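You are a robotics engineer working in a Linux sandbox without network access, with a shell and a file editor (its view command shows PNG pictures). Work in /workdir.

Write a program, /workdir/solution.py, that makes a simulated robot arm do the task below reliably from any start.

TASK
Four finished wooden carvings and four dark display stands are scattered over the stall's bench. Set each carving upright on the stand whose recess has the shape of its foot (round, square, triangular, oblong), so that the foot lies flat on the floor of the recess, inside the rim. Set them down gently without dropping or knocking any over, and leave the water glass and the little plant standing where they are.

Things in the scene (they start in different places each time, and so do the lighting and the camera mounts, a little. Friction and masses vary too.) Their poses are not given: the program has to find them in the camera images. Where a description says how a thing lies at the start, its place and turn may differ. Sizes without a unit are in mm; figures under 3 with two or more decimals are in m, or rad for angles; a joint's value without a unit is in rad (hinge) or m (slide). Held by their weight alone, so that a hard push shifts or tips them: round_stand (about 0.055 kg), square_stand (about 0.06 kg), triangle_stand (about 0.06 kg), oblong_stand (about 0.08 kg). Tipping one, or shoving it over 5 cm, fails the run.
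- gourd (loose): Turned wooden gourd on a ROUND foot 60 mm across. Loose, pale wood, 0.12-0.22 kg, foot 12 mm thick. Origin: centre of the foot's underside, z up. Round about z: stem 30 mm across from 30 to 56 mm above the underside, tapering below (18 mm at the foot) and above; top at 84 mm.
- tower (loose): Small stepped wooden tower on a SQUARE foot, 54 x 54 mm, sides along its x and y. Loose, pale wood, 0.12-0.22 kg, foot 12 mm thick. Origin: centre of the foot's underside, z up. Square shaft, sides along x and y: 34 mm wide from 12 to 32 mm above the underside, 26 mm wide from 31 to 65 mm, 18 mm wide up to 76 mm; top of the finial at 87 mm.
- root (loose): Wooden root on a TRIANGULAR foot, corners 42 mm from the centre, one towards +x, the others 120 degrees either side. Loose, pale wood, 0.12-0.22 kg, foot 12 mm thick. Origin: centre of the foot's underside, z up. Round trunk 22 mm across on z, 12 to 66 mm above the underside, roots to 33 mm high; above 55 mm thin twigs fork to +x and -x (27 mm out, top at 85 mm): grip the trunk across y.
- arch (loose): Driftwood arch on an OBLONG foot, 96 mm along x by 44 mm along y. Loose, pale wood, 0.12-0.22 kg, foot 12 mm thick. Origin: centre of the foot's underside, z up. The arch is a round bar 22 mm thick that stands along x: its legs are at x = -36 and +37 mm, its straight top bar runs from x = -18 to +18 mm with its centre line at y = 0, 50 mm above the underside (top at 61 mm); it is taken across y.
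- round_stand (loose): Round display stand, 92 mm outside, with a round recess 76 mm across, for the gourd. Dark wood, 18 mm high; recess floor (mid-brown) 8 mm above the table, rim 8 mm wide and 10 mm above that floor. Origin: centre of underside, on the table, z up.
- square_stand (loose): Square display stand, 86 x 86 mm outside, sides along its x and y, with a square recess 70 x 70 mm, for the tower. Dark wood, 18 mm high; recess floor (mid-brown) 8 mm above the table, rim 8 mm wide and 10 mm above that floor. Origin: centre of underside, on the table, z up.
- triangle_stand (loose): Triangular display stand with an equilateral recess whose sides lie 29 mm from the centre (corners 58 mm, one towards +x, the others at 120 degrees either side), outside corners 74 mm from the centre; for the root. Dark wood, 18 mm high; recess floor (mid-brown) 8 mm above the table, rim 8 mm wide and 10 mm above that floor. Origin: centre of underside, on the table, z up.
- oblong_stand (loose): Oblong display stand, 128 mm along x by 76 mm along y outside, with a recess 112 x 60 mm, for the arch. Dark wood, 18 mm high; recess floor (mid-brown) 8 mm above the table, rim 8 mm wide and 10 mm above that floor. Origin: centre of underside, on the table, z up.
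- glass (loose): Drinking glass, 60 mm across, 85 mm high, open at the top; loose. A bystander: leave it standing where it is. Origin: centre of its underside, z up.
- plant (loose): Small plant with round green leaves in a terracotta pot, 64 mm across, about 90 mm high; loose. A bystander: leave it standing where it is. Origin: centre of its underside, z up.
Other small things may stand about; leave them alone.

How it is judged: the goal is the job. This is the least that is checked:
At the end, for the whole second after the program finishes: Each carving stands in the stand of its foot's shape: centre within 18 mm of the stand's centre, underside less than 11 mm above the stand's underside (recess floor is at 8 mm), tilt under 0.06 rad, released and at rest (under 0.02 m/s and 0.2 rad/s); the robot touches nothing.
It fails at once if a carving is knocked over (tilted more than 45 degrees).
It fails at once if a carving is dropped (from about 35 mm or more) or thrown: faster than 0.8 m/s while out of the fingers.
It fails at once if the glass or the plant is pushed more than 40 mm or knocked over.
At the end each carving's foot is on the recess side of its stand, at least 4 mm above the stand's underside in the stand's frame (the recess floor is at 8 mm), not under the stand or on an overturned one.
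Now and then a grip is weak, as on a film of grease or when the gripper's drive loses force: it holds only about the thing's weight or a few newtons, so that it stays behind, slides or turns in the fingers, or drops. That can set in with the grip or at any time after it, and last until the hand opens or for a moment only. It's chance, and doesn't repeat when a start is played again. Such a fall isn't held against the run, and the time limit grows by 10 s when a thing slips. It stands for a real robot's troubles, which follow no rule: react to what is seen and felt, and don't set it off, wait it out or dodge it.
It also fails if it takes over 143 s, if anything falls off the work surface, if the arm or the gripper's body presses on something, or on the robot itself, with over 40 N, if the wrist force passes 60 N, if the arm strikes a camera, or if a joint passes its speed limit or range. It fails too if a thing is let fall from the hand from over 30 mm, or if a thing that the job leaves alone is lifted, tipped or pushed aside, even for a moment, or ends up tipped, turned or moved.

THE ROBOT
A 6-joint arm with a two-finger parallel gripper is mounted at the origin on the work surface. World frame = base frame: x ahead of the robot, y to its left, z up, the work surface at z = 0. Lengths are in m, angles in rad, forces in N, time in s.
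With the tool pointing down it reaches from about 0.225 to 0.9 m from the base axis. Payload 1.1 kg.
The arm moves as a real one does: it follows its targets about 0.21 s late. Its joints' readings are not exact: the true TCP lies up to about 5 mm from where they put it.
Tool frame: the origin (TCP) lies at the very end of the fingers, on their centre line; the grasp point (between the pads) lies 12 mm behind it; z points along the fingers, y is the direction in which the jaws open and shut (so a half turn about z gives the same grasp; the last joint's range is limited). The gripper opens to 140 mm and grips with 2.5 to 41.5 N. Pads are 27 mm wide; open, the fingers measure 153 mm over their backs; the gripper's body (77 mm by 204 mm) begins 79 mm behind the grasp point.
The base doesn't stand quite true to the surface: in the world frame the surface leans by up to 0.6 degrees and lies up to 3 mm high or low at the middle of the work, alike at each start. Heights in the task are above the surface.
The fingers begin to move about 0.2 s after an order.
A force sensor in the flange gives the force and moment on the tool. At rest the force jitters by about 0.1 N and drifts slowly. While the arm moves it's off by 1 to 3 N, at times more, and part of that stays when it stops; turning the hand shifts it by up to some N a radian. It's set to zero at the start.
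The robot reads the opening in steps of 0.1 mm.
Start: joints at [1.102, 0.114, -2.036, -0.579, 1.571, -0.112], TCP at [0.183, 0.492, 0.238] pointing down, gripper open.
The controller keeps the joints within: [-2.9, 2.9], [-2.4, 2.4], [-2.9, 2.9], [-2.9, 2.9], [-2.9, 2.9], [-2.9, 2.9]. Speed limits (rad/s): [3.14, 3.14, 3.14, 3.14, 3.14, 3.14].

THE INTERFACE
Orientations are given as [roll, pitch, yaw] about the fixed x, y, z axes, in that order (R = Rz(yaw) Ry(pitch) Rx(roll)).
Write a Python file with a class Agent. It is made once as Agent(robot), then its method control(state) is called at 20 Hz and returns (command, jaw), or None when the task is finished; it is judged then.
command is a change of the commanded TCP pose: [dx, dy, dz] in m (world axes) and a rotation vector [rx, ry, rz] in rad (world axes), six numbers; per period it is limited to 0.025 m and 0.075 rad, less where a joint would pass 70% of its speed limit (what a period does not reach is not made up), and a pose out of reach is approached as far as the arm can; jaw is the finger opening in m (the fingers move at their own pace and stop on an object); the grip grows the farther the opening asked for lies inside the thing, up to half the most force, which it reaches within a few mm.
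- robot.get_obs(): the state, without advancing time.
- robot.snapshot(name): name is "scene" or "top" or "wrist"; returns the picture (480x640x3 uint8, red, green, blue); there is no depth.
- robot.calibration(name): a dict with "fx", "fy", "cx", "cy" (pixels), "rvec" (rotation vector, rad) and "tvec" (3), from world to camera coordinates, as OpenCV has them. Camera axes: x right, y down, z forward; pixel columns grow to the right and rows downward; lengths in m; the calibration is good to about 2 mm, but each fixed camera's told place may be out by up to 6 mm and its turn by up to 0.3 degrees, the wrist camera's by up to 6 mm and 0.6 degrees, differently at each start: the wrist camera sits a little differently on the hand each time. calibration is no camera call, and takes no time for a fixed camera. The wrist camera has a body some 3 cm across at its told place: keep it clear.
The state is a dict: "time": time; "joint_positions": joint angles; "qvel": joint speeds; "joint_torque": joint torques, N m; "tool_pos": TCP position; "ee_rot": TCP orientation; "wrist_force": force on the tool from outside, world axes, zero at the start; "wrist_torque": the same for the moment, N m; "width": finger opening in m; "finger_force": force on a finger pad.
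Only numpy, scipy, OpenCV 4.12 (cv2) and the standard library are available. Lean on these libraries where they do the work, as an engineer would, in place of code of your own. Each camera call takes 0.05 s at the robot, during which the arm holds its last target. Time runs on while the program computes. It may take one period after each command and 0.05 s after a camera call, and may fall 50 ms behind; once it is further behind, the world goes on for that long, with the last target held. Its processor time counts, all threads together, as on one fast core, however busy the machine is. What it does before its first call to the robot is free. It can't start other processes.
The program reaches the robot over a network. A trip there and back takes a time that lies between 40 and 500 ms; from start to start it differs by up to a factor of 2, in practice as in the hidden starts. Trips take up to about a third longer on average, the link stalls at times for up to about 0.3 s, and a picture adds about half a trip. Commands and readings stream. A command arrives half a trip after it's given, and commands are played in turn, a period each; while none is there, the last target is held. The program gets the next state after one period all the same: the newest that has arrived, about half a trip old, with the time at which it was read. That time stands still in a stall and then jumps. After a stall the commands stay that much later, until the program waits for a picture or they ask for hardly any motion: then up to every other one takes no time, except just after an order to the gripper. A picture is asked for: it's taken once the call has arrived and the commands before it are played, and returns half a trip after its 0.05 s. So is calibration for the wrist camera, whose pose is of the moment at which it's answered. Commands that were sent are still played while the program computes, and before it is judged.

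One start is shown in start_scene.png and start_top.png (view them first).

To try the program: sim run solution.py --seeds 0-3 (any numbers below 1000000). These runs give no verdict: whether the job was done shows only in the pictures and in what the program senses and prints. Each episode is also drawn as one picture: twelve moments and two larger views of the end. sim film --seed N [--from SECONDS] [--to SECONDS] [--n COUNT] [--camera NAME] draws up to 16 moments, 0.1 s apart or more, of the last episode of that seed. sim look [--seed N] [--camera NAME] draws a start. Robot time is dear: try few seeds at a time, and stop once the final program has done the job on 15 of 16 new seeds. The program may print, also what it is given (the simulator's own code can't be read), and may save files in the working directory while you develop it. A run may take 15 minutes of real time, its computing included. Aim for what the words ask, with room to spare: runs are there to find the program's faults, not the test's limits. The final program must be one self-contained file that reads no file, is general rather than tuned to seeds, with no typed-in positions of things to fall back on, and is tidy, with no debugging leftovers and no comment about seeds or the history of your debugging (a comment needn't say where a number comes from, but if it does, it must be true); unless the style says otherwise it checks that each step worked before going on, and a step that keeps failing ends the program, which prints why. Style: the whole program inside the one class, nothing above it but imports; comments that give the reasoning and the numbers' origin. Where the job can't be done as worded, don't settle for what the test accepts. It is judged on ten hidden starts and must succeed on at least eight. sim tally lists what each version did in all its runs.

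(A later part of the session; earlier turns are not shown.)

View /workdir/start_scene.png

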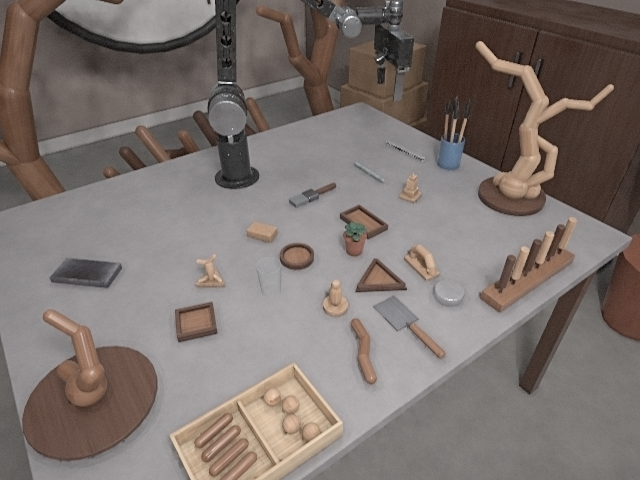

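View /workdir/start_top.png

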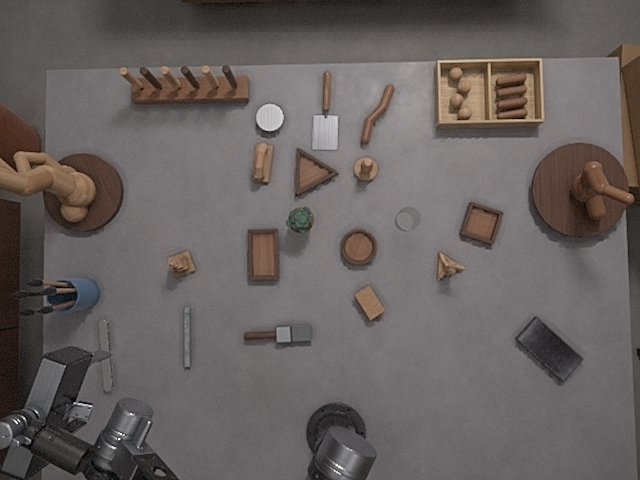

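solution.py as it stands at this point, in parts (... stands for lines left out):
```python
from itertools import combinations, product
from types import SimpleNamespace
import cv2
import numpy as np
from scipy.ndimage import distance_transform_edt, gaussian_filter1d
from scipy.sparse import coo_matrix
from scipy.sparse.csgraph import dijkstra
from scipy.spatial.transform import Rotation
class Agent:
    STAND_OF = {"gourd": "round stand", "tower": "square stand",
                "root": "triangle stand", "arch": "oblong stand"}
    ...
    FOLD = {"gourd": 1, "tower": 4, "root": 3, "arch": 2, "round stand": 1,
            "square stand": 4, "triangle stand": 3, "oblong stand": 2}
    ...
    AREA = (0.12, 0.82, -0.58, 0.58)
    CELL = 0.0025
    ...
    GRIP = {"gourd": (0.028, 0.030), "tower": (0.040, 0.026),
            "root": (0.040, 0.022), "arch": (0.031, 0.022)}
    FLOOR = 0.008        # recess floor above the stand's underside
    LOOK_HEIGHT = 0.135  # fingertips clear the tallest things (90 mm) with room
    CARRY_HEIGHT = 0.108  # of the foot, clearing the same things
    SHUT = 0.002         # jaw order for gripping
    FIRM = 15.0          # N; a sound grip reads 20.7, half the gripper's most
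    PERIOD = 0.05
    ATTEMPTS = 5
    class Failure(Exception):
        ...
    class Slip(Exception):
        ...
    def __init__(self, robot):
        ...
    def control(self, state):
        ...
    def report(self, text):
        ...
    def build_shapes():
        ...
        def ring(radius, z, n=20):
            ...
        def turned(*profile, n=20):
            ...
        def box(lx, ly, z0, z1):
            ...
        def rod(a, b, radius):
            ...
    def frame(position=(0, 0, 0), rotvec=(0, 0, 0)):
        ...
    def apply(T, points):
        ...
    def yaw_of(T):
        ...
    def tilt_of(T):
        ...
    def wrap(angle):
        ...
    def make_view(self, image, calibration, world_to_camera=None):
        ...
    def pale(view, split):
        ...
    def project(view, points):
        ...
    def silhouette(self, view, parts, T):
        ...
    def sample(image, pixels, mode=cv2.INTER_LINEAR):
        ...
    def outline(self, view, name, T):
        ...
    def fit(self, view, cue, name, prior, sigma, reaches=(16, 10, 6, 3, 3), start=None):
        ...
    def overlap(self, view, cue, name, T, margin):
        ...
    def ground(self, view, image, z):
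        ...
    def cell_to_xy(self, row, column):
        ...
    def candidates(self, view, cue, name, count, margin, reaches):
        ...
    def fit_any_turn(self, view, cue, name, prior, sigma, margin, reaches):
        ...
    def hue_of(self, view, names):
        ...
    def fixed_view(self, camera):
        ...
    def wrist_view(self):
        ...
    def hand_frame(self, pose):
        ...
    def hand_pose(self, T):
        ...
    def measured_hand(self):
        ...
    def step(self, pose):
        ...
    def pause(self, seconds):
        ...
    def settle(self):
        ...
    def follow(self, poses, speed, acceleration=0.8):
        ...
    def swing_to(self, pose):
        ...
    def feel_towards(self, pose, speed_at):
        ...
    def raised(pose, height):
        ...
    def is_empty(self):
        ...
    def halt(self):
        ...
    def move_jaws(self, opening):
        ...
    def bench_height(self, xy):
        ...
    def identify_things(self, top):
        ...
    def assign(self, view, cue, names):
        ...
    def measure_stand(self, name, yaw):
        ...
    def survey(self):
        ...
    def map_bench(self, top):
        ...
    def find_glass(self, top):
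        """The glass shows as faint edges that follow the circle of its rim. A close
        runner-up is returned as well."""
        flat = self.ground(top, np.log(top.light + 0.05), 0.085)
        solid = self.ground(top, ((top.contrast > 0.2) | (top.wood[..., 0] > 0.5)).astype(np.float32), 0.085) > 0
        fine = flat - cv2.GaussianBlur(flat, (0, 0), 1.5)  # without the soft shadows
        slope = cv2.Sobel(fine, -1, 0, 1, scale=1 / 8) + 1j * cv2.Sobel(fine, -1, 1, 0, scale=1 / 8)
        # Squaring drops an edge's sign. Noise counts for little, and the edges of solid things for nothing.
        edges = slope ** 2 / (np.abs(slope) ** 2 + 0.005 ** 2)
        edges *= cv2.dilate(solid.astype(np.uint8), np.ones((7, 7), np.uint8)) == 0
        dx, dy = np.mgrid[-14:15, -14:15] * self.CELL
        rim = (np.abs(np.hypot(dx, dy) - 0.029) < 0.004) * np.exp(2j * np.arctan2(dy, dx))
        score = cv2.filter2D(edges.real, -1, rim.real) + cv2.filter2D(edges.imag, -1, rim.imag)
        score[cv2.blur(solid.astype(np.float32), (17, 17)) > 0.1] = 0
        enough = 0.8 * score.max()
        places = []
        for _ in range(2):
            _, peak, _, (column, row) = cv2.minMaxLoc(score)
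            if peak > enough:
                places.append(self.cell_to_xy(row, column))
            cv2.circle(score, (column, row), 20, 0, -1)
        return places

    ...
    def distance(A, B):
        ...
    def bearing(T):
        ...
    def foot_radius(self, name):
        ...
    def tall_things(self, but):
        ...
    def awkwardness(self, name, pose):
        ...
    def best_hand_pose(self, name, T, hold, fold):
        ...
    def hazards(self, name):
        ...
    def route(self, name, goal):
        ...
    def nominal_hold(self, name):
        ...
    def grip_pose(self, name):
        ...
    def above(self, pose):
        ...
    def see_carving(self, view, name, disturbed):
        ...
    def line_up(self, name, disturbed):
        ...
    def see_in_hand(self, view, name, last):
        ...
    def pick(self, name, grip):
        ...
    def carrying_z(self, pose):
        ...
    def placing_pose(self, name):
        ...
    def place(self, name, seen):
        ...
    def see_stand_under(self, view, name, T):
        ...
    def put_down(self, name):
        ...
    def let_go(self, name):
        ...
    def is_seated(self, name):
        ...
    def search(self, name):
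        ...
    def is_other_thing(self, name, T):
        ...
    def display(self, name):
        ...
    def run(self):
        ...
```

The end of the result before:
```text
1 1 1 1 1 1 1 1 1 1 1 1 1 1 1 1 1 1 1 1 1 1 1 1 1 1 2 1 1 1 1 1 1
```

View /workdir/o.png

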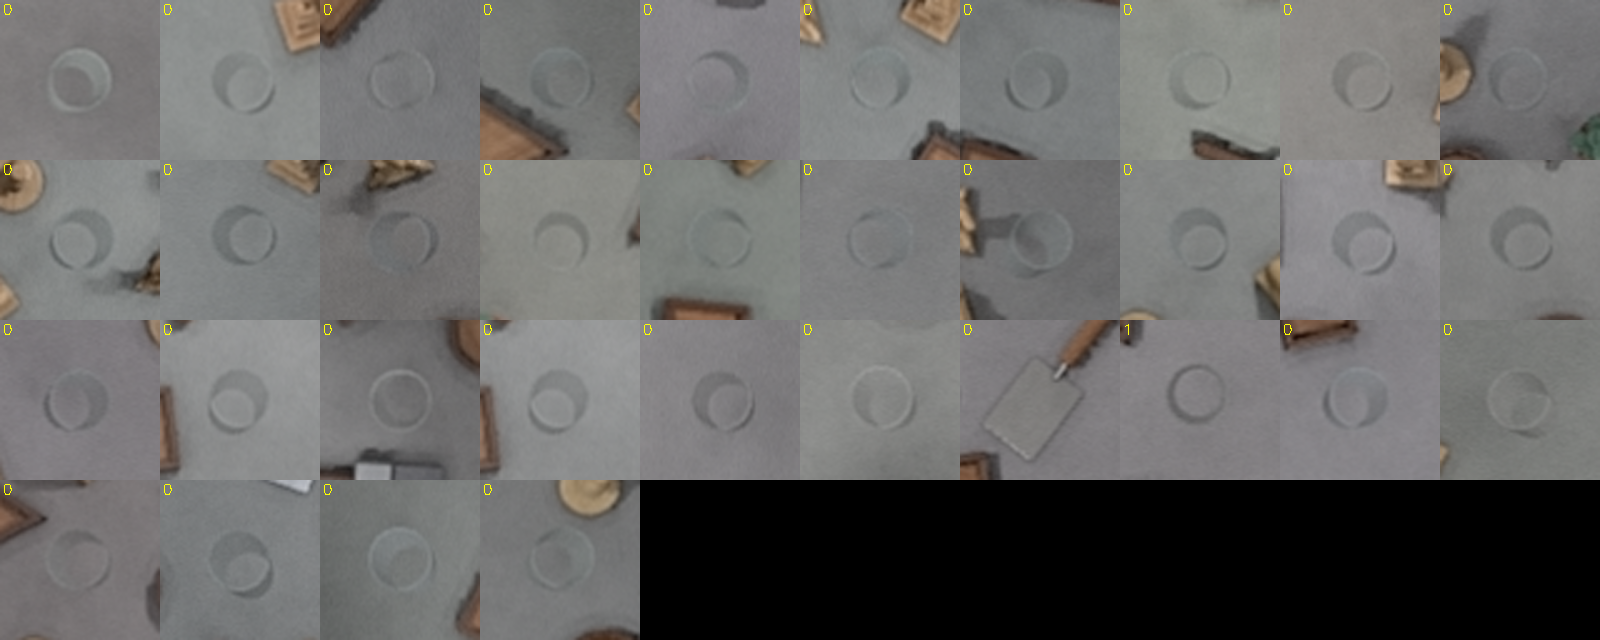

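```bash
cd /workdir; sed -i 's/enough = 0.8 \* score.max()/enough = 0.7 * score.max()/' solution.py; cat > inject2.py <<'E'

Logged=Agent
class Agent(Logged):
    """Test only: once per carving, fakes a low finger force mid-carry."""
    def __init__(s,r):
        super().__init__(r); s.done=set(); s.at=None; s.rng=np.random.default_rng()
    def route(s,name,goal):
        w=super().route(name,goal)
        if name not in s.done and len(s.done)<3:
            s.done.add(name); L=np.linalg.norm(np.diff(w[:,:2],axis=0),axis=1).sum()
            s.at=s.state['time']+s.rng.uniform(0.3,L/0.25+0.5)
        return w
    def control(s,st):
        if s.at is not None and st['time']>s.at:
            s.at=None; st=dict(st,finger_force=5.)
        return super().control(st)
E
python3 mkdev.py 0 inject2.py; sim run dev.py --seeds 38; sed -n 1,135p solution.py
```

```bash
cd /workdir; sed -n '135,520p' solution.py
```

```bash
cd /workdir; sed -n '520,$p' solution.py
```

```text
seed 38: ran (126.97 s, 0.41 s of it while the program computed)
  peaks (forces smoothed over 0.04 s; joint_speed as a share of its limit): {'wrist_N': 24.88, 'joint_speed': 0.39}
  printed:
      12.0 s  found all four pairs; wrist camera corrected by [-6.1  0.5] mm
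      20.7 s  arch: the grip is weak
      40.7 s  arch: touched down +0.7 mm from the expected height
      42.5 s  arch: 7.3 mm clear of the rim
      51.6 s  gourd: the grip is weak
      59.4 s  gourd: -1.8 mm clear of the rim
      69.9 s  gourd: touched down +6.8 mm from the expected height
      71.7 s  gourd: 5.8 mm clear of the rim
      82.6 s  tower: the grip is weak
     104.3 s  tower: touched down +1.4 mm from the expected height
     106.0 s  tower: 7.3 mm clear of the rim
     123.6 s  root: touched down +1.1 mm from the expected height
     125.5 s  root: 7.3 mm clear of the rim
     125.5 s  all four carvings stand in their stands
    /workdir/data/run_3538092328.pkl
seed 38 drawn, picture: /workdir/pics/film_39_38.png
1 run
from itertools import combinations, product
from types import SimpleNamespace

import cv2
import numpy as np
from scipy.ndimage import distance_transform_edt, gaussian_filter1d
from scipy.sparse import coo_matrix
from scipy.sparse.csgraph import dijkstra
from scipy.spatial.transform import Rotation


class Agent:
    STAND_OF = {"gourd": "round stand", "tower": "square stand",
                "root": "triangle stand", "arch": "oblong stand"}
    # Number of turns about z that map the foot onto itself (1: any turn does).
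    FOLD = {"gourd": 1, "tower": 4, "root": 3, "arch": 2, "round stand": 1,
            "square stand": 4, "triangle stand": 3, "oblong stand": 2}
    # The part of the bench that is searched and mapped, and its cell size
    # (about one pixel of the top camera).
    AREA = (0.12, 0.82, -0.58, 0.58)
    CELL = 0.0025

    # Where each carving is taken: (height of the fingertips above its underside,
    # its width there). The tips stay above the tower's step (32 mm) and the
    # root's roots (33 mm) even if the camera's told height is 6 mm out.
    GRIP = {"gourd": (0.028, 0.030), "tower": (0.040, 0.026),
            "root": (0.040, 0.022), "arch": (0.031, 0.022)}
    FLOOR = 0.008        # recess floor above the stand's underside
    LOOK_HEIGHT = 0.135  # fingertips clear the tallest things (90 mm) with room
    CARRY_HEIGHT = 0.108  # of the foot, clearing the same things
    SHUT = 0.002         # jaw order for gripping
    FIRM = 15.0          # N; a sound grip reads 20.7, half the gripper's most
    PERIOD = 0.05
    ATTEMPTS = 5

    class Failure(Exception):
        """A step keeps failing: the program ends."""

    class Slip(Exception):
        """The carving is no longer held as it was taken."""

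    def __init__(self, robot):
        cv2.setNumThreads(1)
        self.robot = robot
        self.shapes = self.build_shapes()
        self.state = None
        self.target = None      # commanded hand pose, see hand_frame()
        self.jaw = 0.14
        self.held_width = None  # finger opening while a carving is held
        self.poses = {}         # latest pose of each carving and stand
        self.script = self.run()

    def control(self, state):
        self.state = state
        try:
            command = next(self.script, None)
        except self.Failure as failure:
            print(f"Stopped: {failure}")
            return None
        return None if command is None else (command, self.jaw)

    def report(self, text):
        print(f"{self.state['time']:6.1f} s  {text}")

    # ------------------------------------------------------------ geometry

    @staticmethod
    def build_shapes():
        """Each thing as a list of convex point sets, the foot first."""
        def ring(radius, z, n=20):
            a = np.arange(n) * 2 * np.pi / n
            return np.c_[radius * np.cos(a), radius * np.sin(a), np.full(n, z)]

        def turned(*profile, n=20):
            return np.vstack([ring(r, z, n) for r, z in profile])

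        def box(lx, ly, z0, z1):
            return np.array([(x * lx / 2, y * ly / 2, z) for z in (z0, z1)
                             for x, y in ((1, 1), (-1, 1), (-1, -1), (1, -1))])

        def rod(a, b, radius):
            ball = radius * turned((0.1, -1), (0.71, -0.71), (1, 0), (0.71, 0.71), (0.1, 1), n=8)
            return np.vstack([ball + a, ball + b])

        bends = [(-36, 0, 14), (-33, 0, 36), (-18, 0, 50), (18, 0, 50), (34, 0, 36), (37, 0, 14)]
        millimetres = {
            "gourd": [turned((30, 0), (30, 12), n=32), turned((9, 12), (15, 30), (15, 56), (9, 66)),
                      rod((0, 0, 66), (0, 0, 73.5), 10.5)],
            "tower": [box(54, 54, 0, 12), box(34, 34, 12, 32), box(26, 26, 31, 65),
                      box(18, 18, 65, 76), rod((0, 0, 80), (0, 0, 81), 6)],
            "root": [turned((42, 0), (42, 12), n=3), turned((11, 12), (11, 66)),
                     rod((0, 0, 60), (21, -1, 77), 5), rod((0, 0, 60), (-18, 2.5, 79), 4)]
                    + [rod((0, 0, 26), tip, 6) for tip in ring(27, 14, 3)],
            "arch": [box(96, 44, 0, 12)] + [rod(a, b, 11) for a, b in zip(bends, bends[1:])],
            "round stand": [turned((46, 0), (46, 18), n=32)],
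            "square stand": [box(86, 86, 0, 18)],
            "triangle stand": [turned((74, 0), (74, 18), n=3)],
            "oblong stand": [box(128, 76, 0, 18)],
        }
        return {name: [part / 1000 for part in parts] for name, parts in millimetres.items()}

    @staticmethod
    def frame(position=(0, 0, 0), rotvec=(0, 0, 0)):
        T = np.eye(4)
        T[:3, :3] = cv2.Rodrigues(np.asarray(rotvec, float))[0]
        T[:3, 3] = position
        return T

    @staticmethod
    def apply(T, points):
        return points @ T[:3, :3].T + T[:3, 3]

    @staticmethod
    def yaw_of(T):
        return np.arctan2(T[1, 0], T[0, 0])

    @staticmethod
    def tilt_of(T):
        return np.arccos(np.clip(T[2, 2], -1, 1))

    @staticmethod
    def wrap(angle):
        return (angle + np.pi) % (2 * np.pi) - np.pi

    # -------------------------------------------------------------- vision

    def make_view(self, image, calibration, world_to_camera=None):
        """A picture reduced to colour cues that shadows do not disturb."""
        c = calibration
        if world_to_camera is None:
            world_to_camera = self.frame(c["tvec"], c["rvec"])
        K = np.array([[c["fx"], 0, c["cx"]], [0, c["fy"], c["cy"]], [0, 0, 1]])
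        rgb = cv2.GaussianBlur(image.astype(np.float32), (0, 0), 0.7)
        # The grey bench fills most of the middle of the picture: balance on it.
        sample = rgb[100:360:4, 100:540:4].reshape(-1, 3)
```

```text
        sample = rgb[100:360:4, 100:540:4].reshape(-1, 3)
        level = sample.mean(1, keepdims=True)
        grey = (np.ptp(sample, axis=1) < 0.2 * level[:, 0]) & (level[:, 0] > 40)
        white = np.median(sample[grey] / level[grey], 0) * np.median(level[grey])
        r, g, b = (plane / float(w) for plane, w in zip(cv2.split(rgb), white))
        light = (r + g + b) / 3
        warm = (r - b) / (light + 0.1)
        return SimpleNamespace(
            P=K @ world_to_camera[:3], light=light, hidden=None,
            contrast=cv2.morphologyEx(np.log(light + 0.05), cv2.MORPH_GRADIENT, np.ones((3, 3), np.uint8)),
            wood=cv2.merge([np.clip((warm - 0.04) / 0.18, 0, 1), np.maximum(r - b, 0)]),
            hue=(g - b) / np.maximum(r - b, 0.02),
            green=(g - np.maximum(r, b)) / (light + 0.1))

    @staticmethod
    def pale(view, split):
        """Wood that is yellower than the hue `split`: carvings, but no stands."""
        return view.wood * np.clip(0.5 + (view.hue - split) / 0.04, 0, 1)[..., None]

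    @staticmethod
    def project(view, points):
        h = points @ view.P[:, :3].T + view.P[:, 3]
        return h[:, :2] / h[:, 2:]

    def silhouette(self, view, parts, T):
        mask = np.zeros(view.light.shape, np.uint8)
        for part in parts:
            pixels = np.round(self.project(view, self.apply(T, part)) * 16).astype(np.int32)
            cv2.fillConvexPoly(mask, cv2.convexHull(pixels), 1, shift=4)
        return mask

    @staticmethod
    def sample(image, pixels, mode=cv2.INTER_LINEAR):
        return cv2.remap(image, pixels.astype(np.float32), None, mode)

    def outline(self, view, name, T):
        """Visible points of the outline (in the thing's frame), with their
        outward normals in the picture and the index of the part they lie on."""
        points, normals, owners = [], [], []
        for index, part in enumerate(self.shapes[name]):
            pixels = self.project(view, self.apply(T, part))
            a = cv2.convexHull(pixels.astype(np.float32), returnPoints=False)[:, 0]
            b = np.roll(a, -1)
            side = pixels[b] - pixels[a]
            length = np.linalg.norm(side, axis=1) + 1e-9
            end = np.cumsum(length)
            along = np.arange(1, end[-1], 2.5)
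            k = np.searchsorted(end, along)
            share = ((end[k] - along) / length[k])[:, None]
            points.append(part[a[k]] * share + part[b[k]] * (1 - share))
            normals.append(np.c_[side[k, 1], -side[k, 0]] / length[k, None])
            owners.append(np.full(len(k), index))
        points, normals, owners = np.vstack(points), np.vstack(normals), np.hstack(owners)
        pixels = self.project(view, self.apply(T, points))
        covered = self.silhouette(view, self.shapes[name], T)
        if view.hidden is not None:
            covered |= view.hidden
        free = self.sample(covered, (pixels + 2 * normals)[None], cv2.INTER_NEAREST)[0] == 0
        free &= np.all((pixels > 4) & (pixels < np.array(covered.shape[::-1]) - 5), axis=1)
        return points[free], normals[free], owners[free]

    def fit(self, view, cue, name, prior, sigma, reaches=(16, 10, 6, 3, 3), start=None):
        """Pull the model's outline onto the edges of `cue`.

        `sigma` is the spread of the prior pose: shifts along, then turns about,
        the thing's own axes. `reaches` are the search ranges (pixels) of the
        successive Gauss-Newton steps. Returns the pose and the share of the
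        outline that ends on an edge."""
        T = prior if start is None else start
        weight_of_prior = 1 / np.asarray(sigma, float) ** 2
        nudges = [self.frame(d[:3], d[3:]) for d in np.eye(6) * 1e-4]
        quality = 0.0
        for reach in reaches:
            points, normals, owners = self.outline(view, name, T)
            if len(points) < 12:
                return T, 0.0
            pixels = self.project(view, self.apply(T, points))
            steps = np.arange(-reach - 2, reach + 2.1, 0.5)
            profile = self.sample(cue, pixels[:, None] + normals[:, None] * steps[:, None])
            fall = np.maximum(profile[:, :-4] - profile[:, 4:], 0)
            steps = steps[2:-2]
            nearest = steps[np.argmax(fall[..., 0] * (1 - 0.4 * np.abs(steps) / reach), axis=1)]
            close = np.abs(steps - nearest[:, None]) < 2.1
            seen = (fall[..., 0] * close).max(1) > 0.3
            peak = fall[..., 1] ** 2 * close
            error = (peak * steps).sum(1) / (peak.sum(1) + 1e-9)
            quality = np.mean(seen & (np.abs(error) < 2))
            J = np.stack([((self.project(view, self.apply(T @ n, points)) - pixels) * normals).sum(1)
                          for n in nudges], axis=1) / 1e-4
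            relative = np.linalg.inv(prior) @ T
            offset = np.r_[relative[:3, 3], cv2.Rodrigues(relative[:3, :3])[0][:, 0]]
            # Feet and stands are given exactly, the carved parts only roughly.
            # Neighbouring edge points err alike, so each counts for little.
            trust = seen * np.where(owners == 0, 0.25, 0.08)
            step = np.zeros(6)
            for scale in (reach, reach / 2, reach / 4):
                w = trust / (1 + ((error - J @ step) / scale) ** 2)
                step = np.linalg.solve((J.T * w) @ J + np.diag(weight_of_prior),
                                       (J.T * w) @ error - weight_of_prior * offset)
            T = T @ self.frame(step[:3], step[3:])
        return T, quality

    def overlap(self, view, cue, name, T, margin):
        """Intersection over union of the model and `cue`, within `margin` pixels of the model."""
        mask = self.silhouette(view, self.shapes[name], T)
        x, y, w, h = cv2.boundingRect(mask)
        if w == 0:
            return 0.0
        window = np.s_[max(y - margin, 0):y + h + margin, max(x - margin, 0):x + w + margin]
        model = mask[window]
        near = cv2.dilate(model, np.ones((2 * margin + 1,) * 2, np.uint8)) > 0
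        if view.hidden is not None:
            near &= view.hidden[window] == 0
        model, found = model[near] > 0, cue[window][near, 0] > (0.7 if name in self.STAND_OF else 0.4)
        return np.sum(model & found) / max(np.sum(model | found), 1)

    def ground(self, view, image, z):
        """`image` resampled onto the level plane at height z: rows along x, columns along y."""
        x0, x1, y0, y1 = self.AREA
        to_world = np.array([[0, self.CELL, x0], [self.CELL, 0, y0], [0, 0, z], [0, 0, 1]])
        size = (round((y1 - y0) / self.CELL), round((x1 - x0) / self.CELL))
        return cv2.warpPerspective(image, view.P @ to_world, size,
                                   flags=cv2.INTER_LINEAR | cv2.WARP_INVERSE_MAP)

    def cell_to_xy(self, row, column):
        return np.array([self.AREA[0] + row * self.CELL, self.AREA[2] + column * self.CELL])

    def candidates(self, view, cue, name, count, margin, reaches):
        """Likely upright poses of a thing anywhere in a view, as (score, pose), best first.

        The foot's shape is correlated with the bench map at all turns, then the
        best peaks are fitted with the whole model."""
        foot = self.shapes[name][0]
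        flat = self.ground(view, cue[..., 0], 0.012)
        half = int(np.hypot(*foot[:, :2].T).max() / self.CELL) + 6
        flat = cv2.copyMakeBorder(flat, half, half, half, half, cv2.BORDER_REPLICATE)
        fold = self.FOLD[name]
        yaws = np.arange(0, 2 * np.pi / fold - 0.01, np.pi / 12) if fold > 1 else [0.0]
        scores = []
        for yaw in yaws:
            corners = self.apply(self.frame(rotvec=(0, 0, yaw)), foot)[:, 1::-1] / self.CELL + half
            inside = np.zeros((2 * half + 1,) * 2, np.float32)
            cv2.fillConvexPoly(inside, cv2.convexHull(np.round(corners * 16).astype(np.int32)), 1, shift=4)
            grown = [cv2.dilate(inside, cv2.getStructuringElement(cv2.MORPH_ELLIPSE, (k, k))) for k in (3, 11)]
            around = grown[1] - grown[0]
            scores.append(cv2.matchTemplate(flat, inside / inside.sum() - around / around.sum(), cv2.TM_CCORR))
        best = np.max(scores, axis=0)
        found = []
        for _ in range(count):
            _, score, _, (column, row) = cv2.minMaxLoc(best)
            if score < 0.3:
                break
            cv2.circle(best, (column, row), 18, 0, -1)
            yaw = yaws[np.argmax([s[row, column] for s in scores])]
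            T = self.frame([*self.cell_to_xy(row, column), 0], (0, 0, yaw))
            found.append(self.fit_any_turn(view, cue, name, T, (0.02, 0.02, 0.002, 1e-3, 1e-3, 0.3),
                                           margin, reaches))
        return sorted(found, key=lambda entry: -entry[0])

    def fit_any_turn(self, view, cue, name, prior, sigma, margin, reaches):
        """Best (score, pose); the score, at most 1, is mostly overlap and partly edge fit.
        The root's foot fits three ways, its twigs only one."""
        results = []
        for turn in np.arange(3 if name == "root" else 1) * 2 * np.pi / 3:
            T, quality = self.fit(view, cue, name, prior @ self.frame(rotvec=(0, 0, turn)), sigma, reaches)
            results.append((0.7 * self.overlap(view, cue, name, T, margin) + 0.3 * quality, T))
        return max(results, key=lambda entry: entry[0])

    def hue_of(self, view, names):
        """Median hue of the wood of these things."""
        inside = sum(self.silhouette(view, self.shapes[name], self.poses[name]) for name in names)
        inside = cv2.erode(inside, np.ones((3, 3), np.uint8)) > 0
        return float(np.median(view.hue[inside & (view.wood[..., 0] > 0.7)]))

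    def fixed_view(self, camera):
        return self.make_view(self.robot.snapshot(camera), self.robot.calibration(camera))

    def wrist_view(self):
        """A wrist picture, with the hand's own parts marked as hidden. The arm must be at rest."""
        image = self.robot.snapshot("wrist")
        self.state = self.robot.get_obs()
        hand = self.measured_hand()
        view = self.make_view(image, self.wrist_calibration, np.linalg.inv(hand @ self.mount))
        view.hand = hand
        # The fingers are plates 27 mm wide that thicken towards their carriages;
        # these, and the gripper's body, fill the bottom of the picture.
        gap = self.state["width"] / 2
        finger = ((gap, 0), (gap + 0.007, 0), (gap, -0.08), (gap + 0.013, -0.08))
        carriage = ((gap, -0.078), (gap + 0.035, -0.078), (gap, -0.11), (gap + 0.035, -0.11))
        parts = [np.array([(x, side * y, z) for x in (-0.0145, 0.0145) for y, z in section])
                 for side in (-1, 1) for section in (finger, carriage)]
        view.hidden = cv2.dilate(self.silhouette(view, parts, hand), np.ones((9, 7), np.uint8))
        view.hidden[448:] = 1
        return view

    # -------------------------------------------------------------- motion

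    def hand_frame(self, pose):
        """A hand pose is (x, y, z, lean about x, lean about y, yaw); no lean is straight down."""
        return (self.frame(pose[:3], (pose[3], pose[4], 0))
                @ self.frame(rotvec=(0, 0, pose[5])) @ self.frame(rotvec=(np.pi, 0, 0)))

    def hand_pose(self, T):
        """The inverse of hand_frame(). The yaw is counted from the arm's own
        direction, so that moving between two poses never winds up the last joint."""
        axis = np.array([T[1, 2], -T[0, 2], 0])
        lean = axis / max(np.linalg.norm(axis), 1e-9) * np.arccos(np.clip(-T[2, 2], -1, 1))
        bearing = np.arctan2(T[1, 3], T[0, 3])
        yaw = self.yaw_of(self.frame(rotvec=-lean) @ T)
        return np.r_[T[:3, 3], lean[:2], bearing + self.wrap(yaw - bearing)]

    def measured_hand(self):
        return self.frame(self.state["tool_pos"], Rotation.from_euler("xyz", self.state["ee_rot"]).as_rotvec())

    def step(self, pose):
        """One control period, watching the grip while a carving is carried."""
        turn = self.hand_frame(pose)[:3, :3] @ self.hand_frame(self.target)[:3, :3].T
        command = np.r_[pose[:3] - self.target[:3], cv2.Rodrigues(turn)[0][:, 0]]
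        self.target = np.array(pose)
        yield command
        if self.held_width is not None:
            if self.state["width"] < self.held_width - 0.003:
                raise self.Slip("it is sliding out of the fingers")
            if self.state["finger_force"] < self.FIRM:
                raise self.Slip("the grip is weak")

    def pause(self, seconds):
        for _ in range(round(seconds / self.PERIOD)):
            yield from self.step(self.target)

    def settle(self):
        """Wait until the lagging arm has come to rest on its target."""
        for _ in range(50):
            yield from self.step(self.target)
            error = self.hand_pose(self.measured_hand()) - self.target
            if (np.abs(self.state["qvel"]).max() < 0.012 and np.abs(error[:3]).max() < 0.002
                    and np.abs(error[3:]).max() < 0.01):
                return
        # The controller drops what a period does not reach: count on from where the arm is.
        self.target = self.hand_pose(self.measured_hand())

    def follow(self, poses, speed, acceleration=0.8):
        """Move through hand poses with a trapezoidal speed profile."""
        poses = np.vstack([self.target, poses])
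        change = np.diff(poses, axis=0)
        # Turns count as travel, scaled to reach 1.2 rad/s (the limit is 1.5).
        length = np.maximum(np.linalg.norm(change[:, :3], axis=1),
                            np.linalg.norm(change[:, 3:], axis=1) * speed / 1.2)
        along = np.r_[0, np.cumsum(length + 1e-9)]
        top = min(speed, np.sqrt(along[-1] * acceleration))
        ramp = top / acceleration
        count = int((along[-1] / top + ramp) / self.PERIOD) + 1
        time = (np.arange(count) + 0.5) * self.PERIOD
        progress = np.cumsum(np.minimum(np.minimum(time, time[::-1]), ramp))
        for s in progress / progress[-1] * along[-1]:
            yield from self.step(np.array([np.interp(s, along, column) for column in poses.T]))

    def swing_to(self, pose):
        """Move the empty hand along an arc round the base, which keeps it within reach, and stop."""
        poses = np.linspace(self.target, pose, 20)
        ends = poses[[0, -1]]
        radius = np.linspace(*np.hypot(ends[:, 0], ends[:, 1]), 20)
        bearing = np.linspace(*np.arctan2(ends[:, 1], ends[:, 0]), 20)
        poses[:, 0], poses[:, 1] = radius * np.cos(bearing), radius * np.sin(bearing)
        yield from self.follow(poses, 0.35)
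        yield from self.settle()

    def feel_towards(self, pose, speed_at):
        """Move straight down to `pose`, or until something pushes back or the
        fingers are found empty. True if it was stopped short. The arm runs on for
        some 0.3 s after a touch, at about 2 N per mm, so the speeds, given as a
        function of the height left to go, are low."""
        forces = []
        while (left := self.target[2] - pose[2]) > 1e-6:
            share = min(speed_at(left) * self.PERIOD / left, 1)
            yield from self.step(self.target + share * (pose - self.target))
            forces.append(self.state["wrist_force"][2])
            # The sensor's offset wanders, so a touch is a rise over the recent readings.
            if self.is_empty() or (len(forces) > 4 and forces[-1] - np.median(forces[-20:-3]) > 2.5):
                yield from self.halt()
                return True
        return False

    @staticmethod
    def raised(pose, height):
        return pose + [0, 0, height, 0, 0, 0]

    def is_empty(self):
        return self.state["width"] < self.SHUT + 0.003

    def halt(self):
        """Take back the descent that the lagging arm has not made yet."""
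        z = np.clip(self.state["tool_pos"][2], self.target[2], self.target[2] + 0.024)
        yield from self.step(np.r_[self.target[:2], z, self.target[3:]])
        yield from self.pause(0.35)

    def move_jaws(self, opening):
        """Order an opening and wait until the fingers have reached it or stopped on something."""
        self.jaw = opening
        widths = []
        for _ in range(80):
            yield from self.step(self.target)
            widths.append(self.state["width"])
            stopped = len(widths) > 4 and np.ptp(widths[-4:]) < 0.0003
            if abs(widths[-1] - opening) < 0.001:
                return
            if stopped and widths[-1] > opening and self.state["finger_force"] > 1:
                return

    # -------------------------------------------------------------- survey

    def bench_height(self, xy):
        return float(self.bench @ np.r_[1, xy[0] - 0.5, xy[1]])

    def identify_things(self, top):
        """Find the four stands, then the four carvings, in the top picture."""
        stands = list(self.STAND_OF.values())
        self.assign(top, top.wood, stands)
        # Light and wood differ from start to start, but the carvings are always
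        # yellower than the stands: by 0.07 to 0.19 in hue in the pictures I measured.
        stand_hue = self.hue_of(top, stands)
        self.top_split = stand_hue + 0.015
        cue = self.pale(top, self.top_split)
        for name in stands:
            cue[self.silhouette(top, self.shapes[name], self.poses[name]) > 0] = 0
        self.assign(top, cue, list(self.STAND_OF))
        self.hue_gap = self.hue_of(top, self.STAND_OF) - stand_hue

    def assign(self, view, cue, names):
        """Give each shape its own place in the picture, with the best total fit."""
        options = [[entry for entry in self.candidates(view, cue, name, 7, 3, (4, 3, 2)) if entry[0] > 0.68][:4]
                   for name in names]
        choices = [choice for choice in product(*options) if all(
            self.distance(a[1], b[1]) > 0.05 for a, b in combinations(choice, 2))]
        if not choices:
            raise self.Failure(f"the top camera does not show all of: {', '.join(names)}")
        best = max(choices, key=lambda choice: sum(score for score, _ in choice))
        self.poses.update((name, T) for name, (_, T) in zip(names, best))

    def measure_stand(self, name, yaw):
        """Look at a stand from straight above it. Returns the view."""
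        for _ in range(3):
            guess = self.poses[name]
            yield from self.swing_to(np.r_[guess[:2, 3], self.LOOK_HEIGHT, 0, 0, yaw])
            view = self.wrist_view()
            T, quality = self.fit(view, view.wood, name, guess, (0.02, 0.02, 0.01, 0.005, 0.005, 0.2),
                                  (26, 16, 8, 4, 3))
            self.poses[name] = T
            if quality > 0.7:
                return view
        raise self.Failure(f"the {name} does not show clearly in the wrist camera")

    def survey(self):
        """Find everything in the top picture, then measure the stands from close by."""
        self.home = self.target.copy()
        self.wrist_calibration = c = self.robot.calibration("wrist")
        self.mount = np.linalg.inv(self.frame(c["tvec"], c["rvec"]) @ self.measured_hand())
        top = self.fixed_view("top")
        self.identify_things(top)
        from_top = dict(self.poses)
        stands = sorted(self.STAND_OF.values(), key=lambda name: -self.bearing(self.poses[name]))

        # An error in the wrist camera's place turns with the hand while a stand
        # stays put, so two looks from opposite turns of the hand reveal it.
        first = stands[0]
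        yaws = self.bearing(self.poses[first]) + np.array([1.1, -1.1])
        hands, places = [], []
        for yaw in yaws:
            view = yield from self.measure_stand(first, yaw)
            hands.append(view.hand[:2, :2])
            places.append(self.poses[first][:2, 3].copy())
        error = np.linalg.solve(hands[0] - hands[1], places[0] - places[1])
        if np.linalg.norm(error) > 0.016:
            raise self.Failure("the two calibration looks disagree by more than the camera's mount allows")
        self.mount[:2, 3] -= error
        self.poses[first][:2, 3] -= hands[1] @ error
        hues = [self.hue_of(view, [first])]
        for name in stands[1:]:
            bearing = self.bearing(self.poses[name])
            view = yield from self.measure_stand(name, np.clip(self.target[5], bearing - 1.1, bearing + 1.1))
            hues.append(self.hue_of(view, [name]))
        self.split = float(np.median(hues)) + self.hue_gap / 2

        # The stands give the plane of the bench (slopes drawn towards level) and
        # the offset of the top camera, both as the hand sees them.
        places = np.array([self.poses[name][:3, 3] for name in stands])
```

```text
        places = np.array([self.poses[name][:3, 3] for name in stands])
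        A = np.c_[np.ones(4), places[:, 0] - 0.5, places[:, 1]]
        self.bench = np.linalg.solve(A.T @ A + np.diag([0, 0.01, 0.01]), A.T @ places[:, 2])
        offset = np.mean([self.poses[name][:2, 3] - from_top[name][:2, 3] for name in stands], axis=0)
        self.top_shift = self.frame([*-offset, 0])
        top.P = top.P @ self.top_shift
        for name in self.STAND_OF:
            self.poses[name][:2, 3] += offset
            self.poses[name][2, 3] = self.bench_height(self.poses[name][:2, 3])
        self.map_bench(top)
        self.report(f"found all four pairs; wrist camera corrected by {np.round(error * 1000, 1)} mm")

    def map_bench(self, top):
        """Maps of what else is on the bench. They only steer choices between
        routes and grips that all clear the glass and the plant by their sizes."""
        own = np.zeros(top.light.shape, np.uint8)
        for name, T in self.poses.items():
            own |= self.silhouette(top, self.shapes[name], T)
        others = cv2.dilate(own, np.ones((9, 9), np.uint8)) == 0
        wood = top.wood[..., 0] > 0.5
        things = ((wood | (top.contrast > 0.2)) & others).astype(np.float32)
        self.clutter = self.ground(top, things, 0.01) > 0.5
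        self.other_wood = self.ground(top, (wood & others).astype(np.float32), 0.015) > 0.5
        # Wood too large to be one of ours is an exhibit, which may be as tall as the gripper's body.
        _, labels, stats, _ = cv2.connectedComponentsWithStats((wood & others).astype(np.uint8))
        large = (stats[labels, cv2.CC_STAT_AREA] > 1500) & (labels > 0)
        self.exhibits = self.ground(top, large.astype(np.float32), 0.08) > 0.5

        # The plant is the greenest patch.
        green = cv2.blur(self.ground(top, np.maximum(top.green, 0), 0.08), (17, 17))
        plant = self.cell_to_xy(*np.unravel_index(np.argmax(green), green.shape))
        self.bystanders = [(plant, 0.042)] + [(glass, 0.032) for glass in self.find_glass(top)]

    def find_glass(self, top):
        """The glass shows as faint edges that follow the circle of its rim. A close
        runner-up is returned as well."""
        flat = self.ground(top, np.log(top.light + 0.05), 0.085)
        solid = self.ground(top, ((top.contrast > 0.2) | (top.wood[..., 0] > 0.5)).astype(np.float32), 0.085) > 0
        fine = flat - cv2.GaussianBlur(flat, (0, 0), 1.5)  # without the soft shadows
        slope = cv2.Sobel(fine, -1, 0, 1, scale=1 / 8) + 1j * cv2.Sobel(fine, -1, 1, 0, scale=1 / 8)
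        # Squaring drops an edge's sign. Noise counts for little, and the edges of solid things for nothing.
        edges = slope ** 2 / (np.abs(slope) ** 2 + 0.005 ** 2)
        edges *= cv2.dilate(solid.astype(np.uint8), np.ones((7, 7), np.uint8)) == 0
        dx, dy = np.mgrid[-14:15, -14:15] * self.CELL
        rim = (np.abs(np.hypot(dx, dy) - 0.029) < 0.004) * np.exp(2j * np.arctan2(dy, dx))
        score = cv2.filter2D(edges.real, -1, rim.real) + cv2.filter2D(edges.imag, -1, rim.imag)
        score[cv2.blur(solid.astype(np.float32), (17, 17)) > 0.1] = 0
        enough = 0.7 * score.max()
        places = []
        for _ in range(2):
            _, peak, _, (column, row) = cv2.minMaxLoc(score)
            if peak > enough:
                places.append(self.cell_to_xy(row, column))
            cv2.circle(score, (column, row), 20, 0, -1)
        return places

    # ------------------------------------------------------------ planning

    @staticmethod
    def distance(A, B):
        return np.hypot(*(A[:2, 3] - B[:2, 3]))

    @staticmethod
    def bearing(T):
        return np.arctan2(T[1, 3], T[0, 3])

    def foot_radius(self, name):
        return np.hypot(*self.shapes[name][0][:, :2].T).max()

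    def tall_things(self, but):
        """(centre, radius) of all that stands as high as the fingers, except one carving."""
        return self.bystanders + [(self.poses[name][:2, 3], self.foot_radius(name) * 0.7)
                                  for name in self.STAND_OF if name != but]

    def awkwardness(self, name, pose):
        """Cost of a hand pose at a carving: fingers near tall things, body or
        camera over exhibits, last joint near the end of its range."""
        T = self.hand_frame(pose)
        fingers = self.apply(T, np.array([(x, y, 0) for x in (-0.014, 0.014) for y in (-0.036, 0.036)]))
        gap = min(np.linalg.norm(fingers[:, :2] - centre, axis=1).min() - radius
                  for centre, radius in self.tall_things(name))
        body = self.apply(T, np.array([(x, y, 0) for x in (-0.04, 0, 0.04) for y in (-0.11, 0.11)] + [(0.1, 0, 0)]))
        cells = np.round((body[:, :2] - self.cell_to_xy(0, 0)) / self.CELL).astype(int)
        rows, columns = np.clip(cells, 0, np.array(self.exhibits.shape) - 1).T
        twist = abs(pose[5] - self.bearing(T))
        return (150 * max(0.03 - gap, 0) + self.exhibits[rows, columns].sum()
                + 0.3 * twist + 100 * max(twist - 2.1, 0))

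    def best_hand_pose(self, name, T, hold, fold):
        """The hand pose that has a carving, held as `hold`, at T or one of T's
        `fold` equal turns. Returns it with that turn of T."""
        count = fold if fold > 1 else 24
        turns = [T @ self.frame(rotvec=(0, 0, 2 * np.pi * k / count)) for k in range(count)]
        options = [(self.hand_pose(turn @ np.linalg.inv(hold)), turn) for turn in turns]
        return min(options, key=lambda option: self.awkwardness(name, option[0])
                   + 0.4 * abs(option[0][5] - self.target[5]))

    def hazards(self, name):
        """A 10 mm grid of places, and how bad each is for this carving to come down on (0: bare bench)."""
        occupied = self.clutter.astype(np.uint8)
        for other, T in self.poses.items():
            if other != name:
                cells = (self.apply(T, self.shapes[other][0])[:, :2] - self.cell_to_xy(0, 0)) / self.CELL
                cv2.fillConvexPoly(occupied, cv2.convexHull(np.round(cells[:, ::-1]).astype(np.int32)), 1)
        reach = self.foot_radius(name)
        free = distance_transform_edt(occupied == 0)[::4, ::4] * self.CELL
        xy = np.moveaxis(np.indices(free.shape), 0, -1) * 4 * self.CELL + self.cell_to_xy(0, 0)
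        cost = 5 * np.clip((reach + 0.01 - free) / 0.025, 0, 1)
        for centre, radius in self.tall_things(name):
            cost += 15 * np.clip((reach + radius + 0.015 - np.linalg.norm(xy - centre, axis=2)) / 0.03, 0, 2)
        # Keep to where the arm moves freely, and the body away from the exhibits.
        cost += 50 * (np.abs(np.linalg.norm(xy, axis=2) - 0.52) > 0.22)
        cost += 10 * (distance_transform_edt(~self.exhibits)[::4, ::4] * self.CELL < 0.08)
        return xy, cost

    def route(self, name, goal):
        """A way to `goal` that keeps the carving over bare bench where it can,
        so that it would land flat, and on nothing, if it slipped."""
        xy, cost = self.hazards(name)
        cost += 1
        index = np.arange(cost.size).reshape(cost.shape)
        tails, heads, weights = [], [], []
        for dr, dc in ((0, 1), (1, 0), (1, 1), (1, -1), (1, 2), (2, 1), (1, -2), (2, -1)):
            a = index[:-2, 2:-2].ravel()
            b = a + dr * cost.shape[1] + dc
            tails.append(a)
            heads.append(b)
            weights.append((cost.flat[a] + cost.flat[b]) * np.hypot(dr, dc))
        graph = coo_matrix((np.hstack(weights), (np.hstack(tails), np.hstack(heads))), shape=(cost.size,) * 2)
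        xy = xy.reshape(-1, 2)
        start, end = (np.argmin(np.linalg.norm(xy - pose[:2], axis=1)) for pose in (self.target, goal))
        _, towards_end = dijkstra(graph.tocsr(), directed=False, indices=end, return_predecessors=True)
        nodes = [start]
        while towards_end[nodes[-1]] >= 0:
            nodes.append(towards_end[nodes[-1]])
        # Repeating the ends pins them through the smoothing.
        way = np.vstack([[self.target[:2]] * 7, xy[nodes[1:-1]], [goal[:2]] * 7])
        way = gaussian_filter1d(way, 1.5, axis=0, mode="nearest")
        along = np.r_[0, np.cumsum(np.linalg.norm(np.diff(way, axis=0), axis=1) + 1e-9)]
        poses = self.target + np.outer(along / along[-1], goal - self.target)
        poses[:, :2] = way
        return poses

    # ------------------------------------------------------------ handling

    def nominal_hold(self, name):
        """The carving's pose in the hand's frame when it is taken as planned."""
        return self.frame((0, 0, self.GRIP[name][0]), (np.pi, 0, 0))

    def grip_pose(self, name):
        """The best of the equal grips. A fully symmetric model is turned to match it."""
        fold = 2 if name == "root" else self.FOLD[name]
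        pose, turn = self.best_hand_pose(name, self.poses[name], self.nominal_hold(name), fold)
        if name in ("gourd", "tower"):
            self.poses[name] = turn
        return pose

    def above(self, pose):
        return np.r_[pose[:2], self.LOOK_HEIGHT, 0, 0, pose[5]]

    def see_carving(self, view, name, disturbed):
        """Update a carving's pose from a wrist view; True if the model fits.
        One that has been handled may lean, or stand on something."""
        cue = self.pale(view, self.split)
        T = self.poses[name]
        level = self.bench_height(T[:2, 3])
        if disturbed:
            score, T = self.fit_any_turn(view, cue, name, T, (0.02, 0.02, 0.008, 0.1, 0.1, 0.3),
                                         5, (20, 12, 6, 3, 3))
            if self.distance(T, self.poses[self.STAND_OF[name]]) < 0.02:
                level += self.FLOOR
        # One view gives lean to about 0.1 rad and height to about 7 mm; within
        # that, it stands flat on the bench or in its recess, which pins it better.
        if not disturbed or (self.tilt_of(T) < 0.12 and abs(T[2, 3] - level) < 0.009):
            flat = self.frame([*T[:2, 3], level], (0, 0, self.yaw_of(T)))
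            score, T = self.fit_any_turn(view, cue, name, flat, (0.02, 0.02, 0.0007, 0.001, 0.001, 0.3),
                                         5, (20, 12, 6, 3, 3))
        if score < 0.8:
            return False
        self.poses[name] = T
        return True

    def line_up(self, name, disturbed):
        """Bring the open fingers straight above a carving. Returns the grip pose, or None if it is not there."""
        self.jaw = self.GRIP[name][1] + 0.022
        grip = self.grip_pose(name)
        for _ in range(3):
            yield from self.swing_to(self.above(grip))
            yield from self.move_jaws(self.jaw)
            if not self.see_carving(self.wrist_view(), name, disturbed):
                return None
            grip = self.grip_pose(name)
            # The camera's correction holds best for a thing right under the hand.
            if np.hypot(*(grip - self.target)[:2]) < 0.02 and abs(grip[5] - self.target[5]) < 0.6:
                break
        return grip

    def see_in_hand(self, view, name, last):
        """How the carving sits in the hand now, given how it sat at the `last` look.
        Its lean hardly shows from here and is held: with its weight below the pads
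        it hangs upright. A slide along the pads may be long, so it is searched for."""
        cue = self.pale(view, self.split)
        for slide in (0, 0.012, 0.024):
            T, quality = self.fit(view, cue, name, view.hand @ last @ self.frame((0, 0, -slide)),
                                  (0.005, 0.004, 0.01, 0.015, 0.015, 0.04), (16, 10, 6, 3, 3))
            if quality > 0.62:
                return np.linalg.inv(view.hand) @ T
        raise self.Slip("it is not in the hand as it was taken")

    def pick(self, name, grip):
        """Take the carving and lift it to carrying height. Returns its pose in the
        hand as seen at the grip; comparing later looks with that cancels the fit's own error."""
        self.hold = np.linalg.inv(self.hand_frame(grip)) @ self.poses[name]
        yield from self.follow([self.hand_pose(self.hand_frame(grip) @ self.frame((0, 0, -0.065)))], 0.15)
        yield from self.settle()
        if (yield from self.feel_towards(grip, lambda left: 0.055)):
            raise self.Slip("the open fingers touched something")
        yield from self.settle()
        yield from self.move_jaws(self.SHUT)
        yield from self.pause(0.15)
        if abs(self.state["width"] - self.GRIP[name][1]) > 0.005:
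            raise self.Slip(f"the fingers closed to {self.state['width'] * 1000:.0f} mm")
        self.held_width = self.state["width"]
        seen = self.see_in_hand(self.wrist_view(), name, self.hold)
        # First a short lift, from which a fall is harmless. Looks scatter by up to 4 mm in height.
        for z, speed in ((grip[2] + 0.015, 0.08), (self.carrying_z(self.target), 0.2)):
            yield from self.follow([self.raised(self.target, z - self.target[2])], speed)
            yield from self.settle()
            if (self.see_in_hand(self.wrist_view(), name, seen) - seen)[2, 3] > 0.006:
                raise self.Slip("it did not rise with the hand")
        return seen

    def carrying_z(self, pose):
        return self.bench_height(pose[:2]) + self.CARRY_HEIGHT + self.hold[2, 3]

    def placing_pose(self, name):
        """The hand pose that has the held carving in the middle of its recess floor."""
        stand = self.poses[self.STAND_OF[name]]
        seat = self.frame([*stand[:2, 3], self.bench_height(stand[:2, 3]) + self.FLOOR], (0, 0, self.yaw_of(stand)))
        return self.best_hand_pose(name, seat, self.hold, self.FOLD[name])[0]

    def place(self, name, seen):
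        """Carry the held carving to its stand and set it on the recess floor."""
        goal = self.placing_pose(name)
        yield from self.follow(self.route(name, self.raised(goal, self.carrying_z(goal) - goal[2])), 0.25, 0.5)
        # Look before coming down, and once more 12 mm above the rim.
        for last in (False, True):
            yield from self.settle()
            view = self.wrist_view()
            now = self.see_in_hand(view, name, seen)
            change = np.linalg.inv(seen) @ now
            if np.hypot(*change[:2, 3]) > 0.0035 or change[2, 3] < -0.006 or abs(self.yaw_of(change)) > 0.06:
                self.report(f"{name}: it has shifted in the fingers; allowing for that")
                self.hold = self.hold @ self.frame([*change[:2, 3], min(change[2, 3], 0)], (0, 0, self.yaw_of(change)))
                seen = now
            stand = self.see_stand_under(view, name, view.hand @ now)
            if self.distance(stand, self.poses[self.STAND_OF[name]]) > 0.004:
                self.report(f"{name}: its stand has moved; allowing for that")
                self.poses[self.STAND_OF[name]] = stand
            goal = self.placing_pose(name)
            yield from self.follow([self.raised(goal, self.target[2] - goal[2])], 0.1)
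            if not last and (yield from self.feel_towards(self.raised(goal, 0.022), lambda left: 0.055)):
                raise self.Slip("it touched something above the stand")
        # A grip that fails from here on only lets it down into the recess. The floor's
        # height is known to about 5 mm: creep from 7 mm above it to 10 mm below.
        self.held_width = None
        touched = yield from self.feel_towards(self.raised(goal, -0.01), lambda left: 0.025 if left > 0.017 else 0.008)
        self.report(f"{name}: " + (f"touched down {(self.target[2] - goal[2]) * 1000:+.1f} mm from the expected height"
                                   if touched else "felt no touch"))
        self.poses[name] = self.hand_frame(goal) @ self.hold

    def see_stand_under(self, view, name, T):
        """The pose of a carving's stand, from what the carving at T leaves visible of it."""
        stand = self.STAND_OF[name]
        view.hidden |= cv2.dilate(self.silhouette(view, self.shapes[name], T), np.ones((11, 11), np.uint8))
        S, quality = self.fit(view, view.wood, stand, self.poses[stand], (0.01, 0.01, 0.0005, 0.002, 0.002, 0.1))
        return S if quality > 0.75 else self.poses[stand]

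    def put_down(self, name):
        """After a slip: if the carving is still between the fingers, lower it
        where it stood, into its stand or onto bare bench, whichever is nearest."""
        self.held_width = None
        known = [self.poses[name][:2, 3].copy(), self.poses[self.STAND_OF[name]][:2, 3]]
        self.poses[name] = self.frame([*self.state["tool_pos"][:2], self.bench_height(self.target[:2])],
                                      (0, 0, self.yaw_of(self.measured_hand() @ self.hold)))
        yield from self.halt()
        if self.is_empty() or self.jaw > self.SHUT:
            return
        if min(np.linalg.norm(spot - self.target[:2]) for spot in known) > 0.012:
            xy, cost = self.hazards(name)
            spots = np.vstack([xy[cost == 0], known[0]])
            spot = spots[np.argmin(np.linalg.norm(spots - self.target[:2], axis=1))]
            yield from self.follow(self.route(name, np.r_[spot, self.target[2:]]), 0.15, 0.4)
            yield from self.settle()
        # It can only have slid down, so it touches at or above the height it was taken at.
        lowest = self.bench_height(self.target[:2]) + self.GRIP[name][0] - 0.005
        yield from self.feel_towards(self.raised(self.target, lowest - self.target[2]), lambda left: 0.025)
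        self.poses[name][:2, 3] = self.target[:2]

    def let_go(self, name):
        """Open the fingers and draw them back along themselves."""
        yield from self.move_jaws(self.GRIP[name][1] + 0.022)
        if self.target[2] < self.LOOK_HEIGHT:
            back = self.hand_pose(self.hand_frame(self.target) @ self.frame((0, 0, -0.06)))
            yield from self.follow([back, self.above(back)], 0.2)
        yield from self.settle()

    def is_seated(self, name):
        """From above: does the carving stand level, inside the rim of its stand?"""
        view = self.wrist_view()
        if not self.see_carving(view, name, True):
            return False
        stand, T = self.STAND_OF[name], self.poses[name]
        self.poses[stand] = self.see_stand_under(view, name, T)
        # How far the foot's corners lie inside the stand's outline, whose rim is 8 mm wide.
        corners = self.apply(np.linalg.inv(self.poses[stand]) @ T, self.shapes[name][0])
        outline = cv2.convexHull(self.shapes[stand][0][:, :2].astype(np.float32))
        gap = min(cv2.pointPolygonTest(outline, corner[:2].tolist(), True) for corner in corners) - 0.008
        self.report(f"{name}: {gap * 1000:.1f} mm clear of the rim")
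        return gap > 0.0015 and self.tilt_of(T) < 0.15

    def search(self, name):
        """Find a carving that has slipped: below the hand, or else with the arm out of the top camera's way."""
        self.jaw = 0.14
        for camera in ("wrist", "top"):
            if camera == "wrist":
                yield from self.swing_to(np.r_[self.poses[name][:2, 3], 0.19, 0, 0, self.target[5]])
                yield from self.move_jaws(self.jaw)
                view = self.wrist_view()
                cue, margin, reaches = self.pale(view, self.split), 5, (12, 8, 4, 3)
            else:
                yield from self.swing_to(self.home)
                view = self.fixed_view("top")
                view.P = view.P @ self.top_shift
                cue, margin, reaches = self.pale(view, self.top_split + self.hue_gap / 4), 3, (4, 3, 2)
            for score, T in self.candidates(view, cue, name, 7, margin, reaches):
                if score > 0.6 and not self.is_other_thing(name, T):
                    self.poses[name] = T
                    return
        raise self.Failure(f"the {name} is not standing anywhere in sight")

    def is_other_thing(self, name, T):
        """Is this the place of another carving, or of wood that has lain there from the start?"""
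        row, column = np.clip(np.round((T[:2, 3] - self.cell_to_xy(0, 0)) / self.CELL).astype(int),
                              0, np.array(self.other_wood.shape) - 1)
        return self.other_wood[row, column] or any(
            self.distance(T, self.poses[other]) < 0.04 for other in self.STAND_OF if other != name)

    def display(self, name):
        """Get one carving into its stand, starting over from wherever a slip leaves it."""
        for attempt in range(self.ATTEMPTS):
            grip = yield from self.line_up(name, attempt > 0)
            if grip is None:
                yield from self.search(name)
                grip = yield from self.line_up(name, True)
            if grip is None:
                raise self.Failure(f"the {name} does not show as standing; it may have toppled")
            if self.distance(self.poses[name], self.poses[self.STAND_OF[name]]) < 0.05 and self.is_seated(name):
                return
            try:
                seen = yield from self.pick(name, grip)
                yield from self.place(name, seen)
            except self.Slip as slip:
                self.report(f"{name}: {slip}")
                yield from self.put_down(name)
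                yield from self.let_go(name)
                if not self.see_carving(self.wrist_view(), name, True):
                    yield from self.search(name)
                continue
            yield from self.let_go(name)
            if self.is_seated(name):
                return
        raise self.Failure(f"the {name} is not in its stand after {self.ATTEMPTS} attempts")

    def run(self):
        self.target = self.hand_pose(self.measured_hand())
        yield from self.survey()
        waiting = list(self.STAND_OF)
        while waiting:
            name = min(waiting, key=lambda name: self.distance(self.poses[name], self.measured_hand()))
            waiting.remove(name)
            yield from self.display(name)
        self.report("all four carvings stand in their stands")
```

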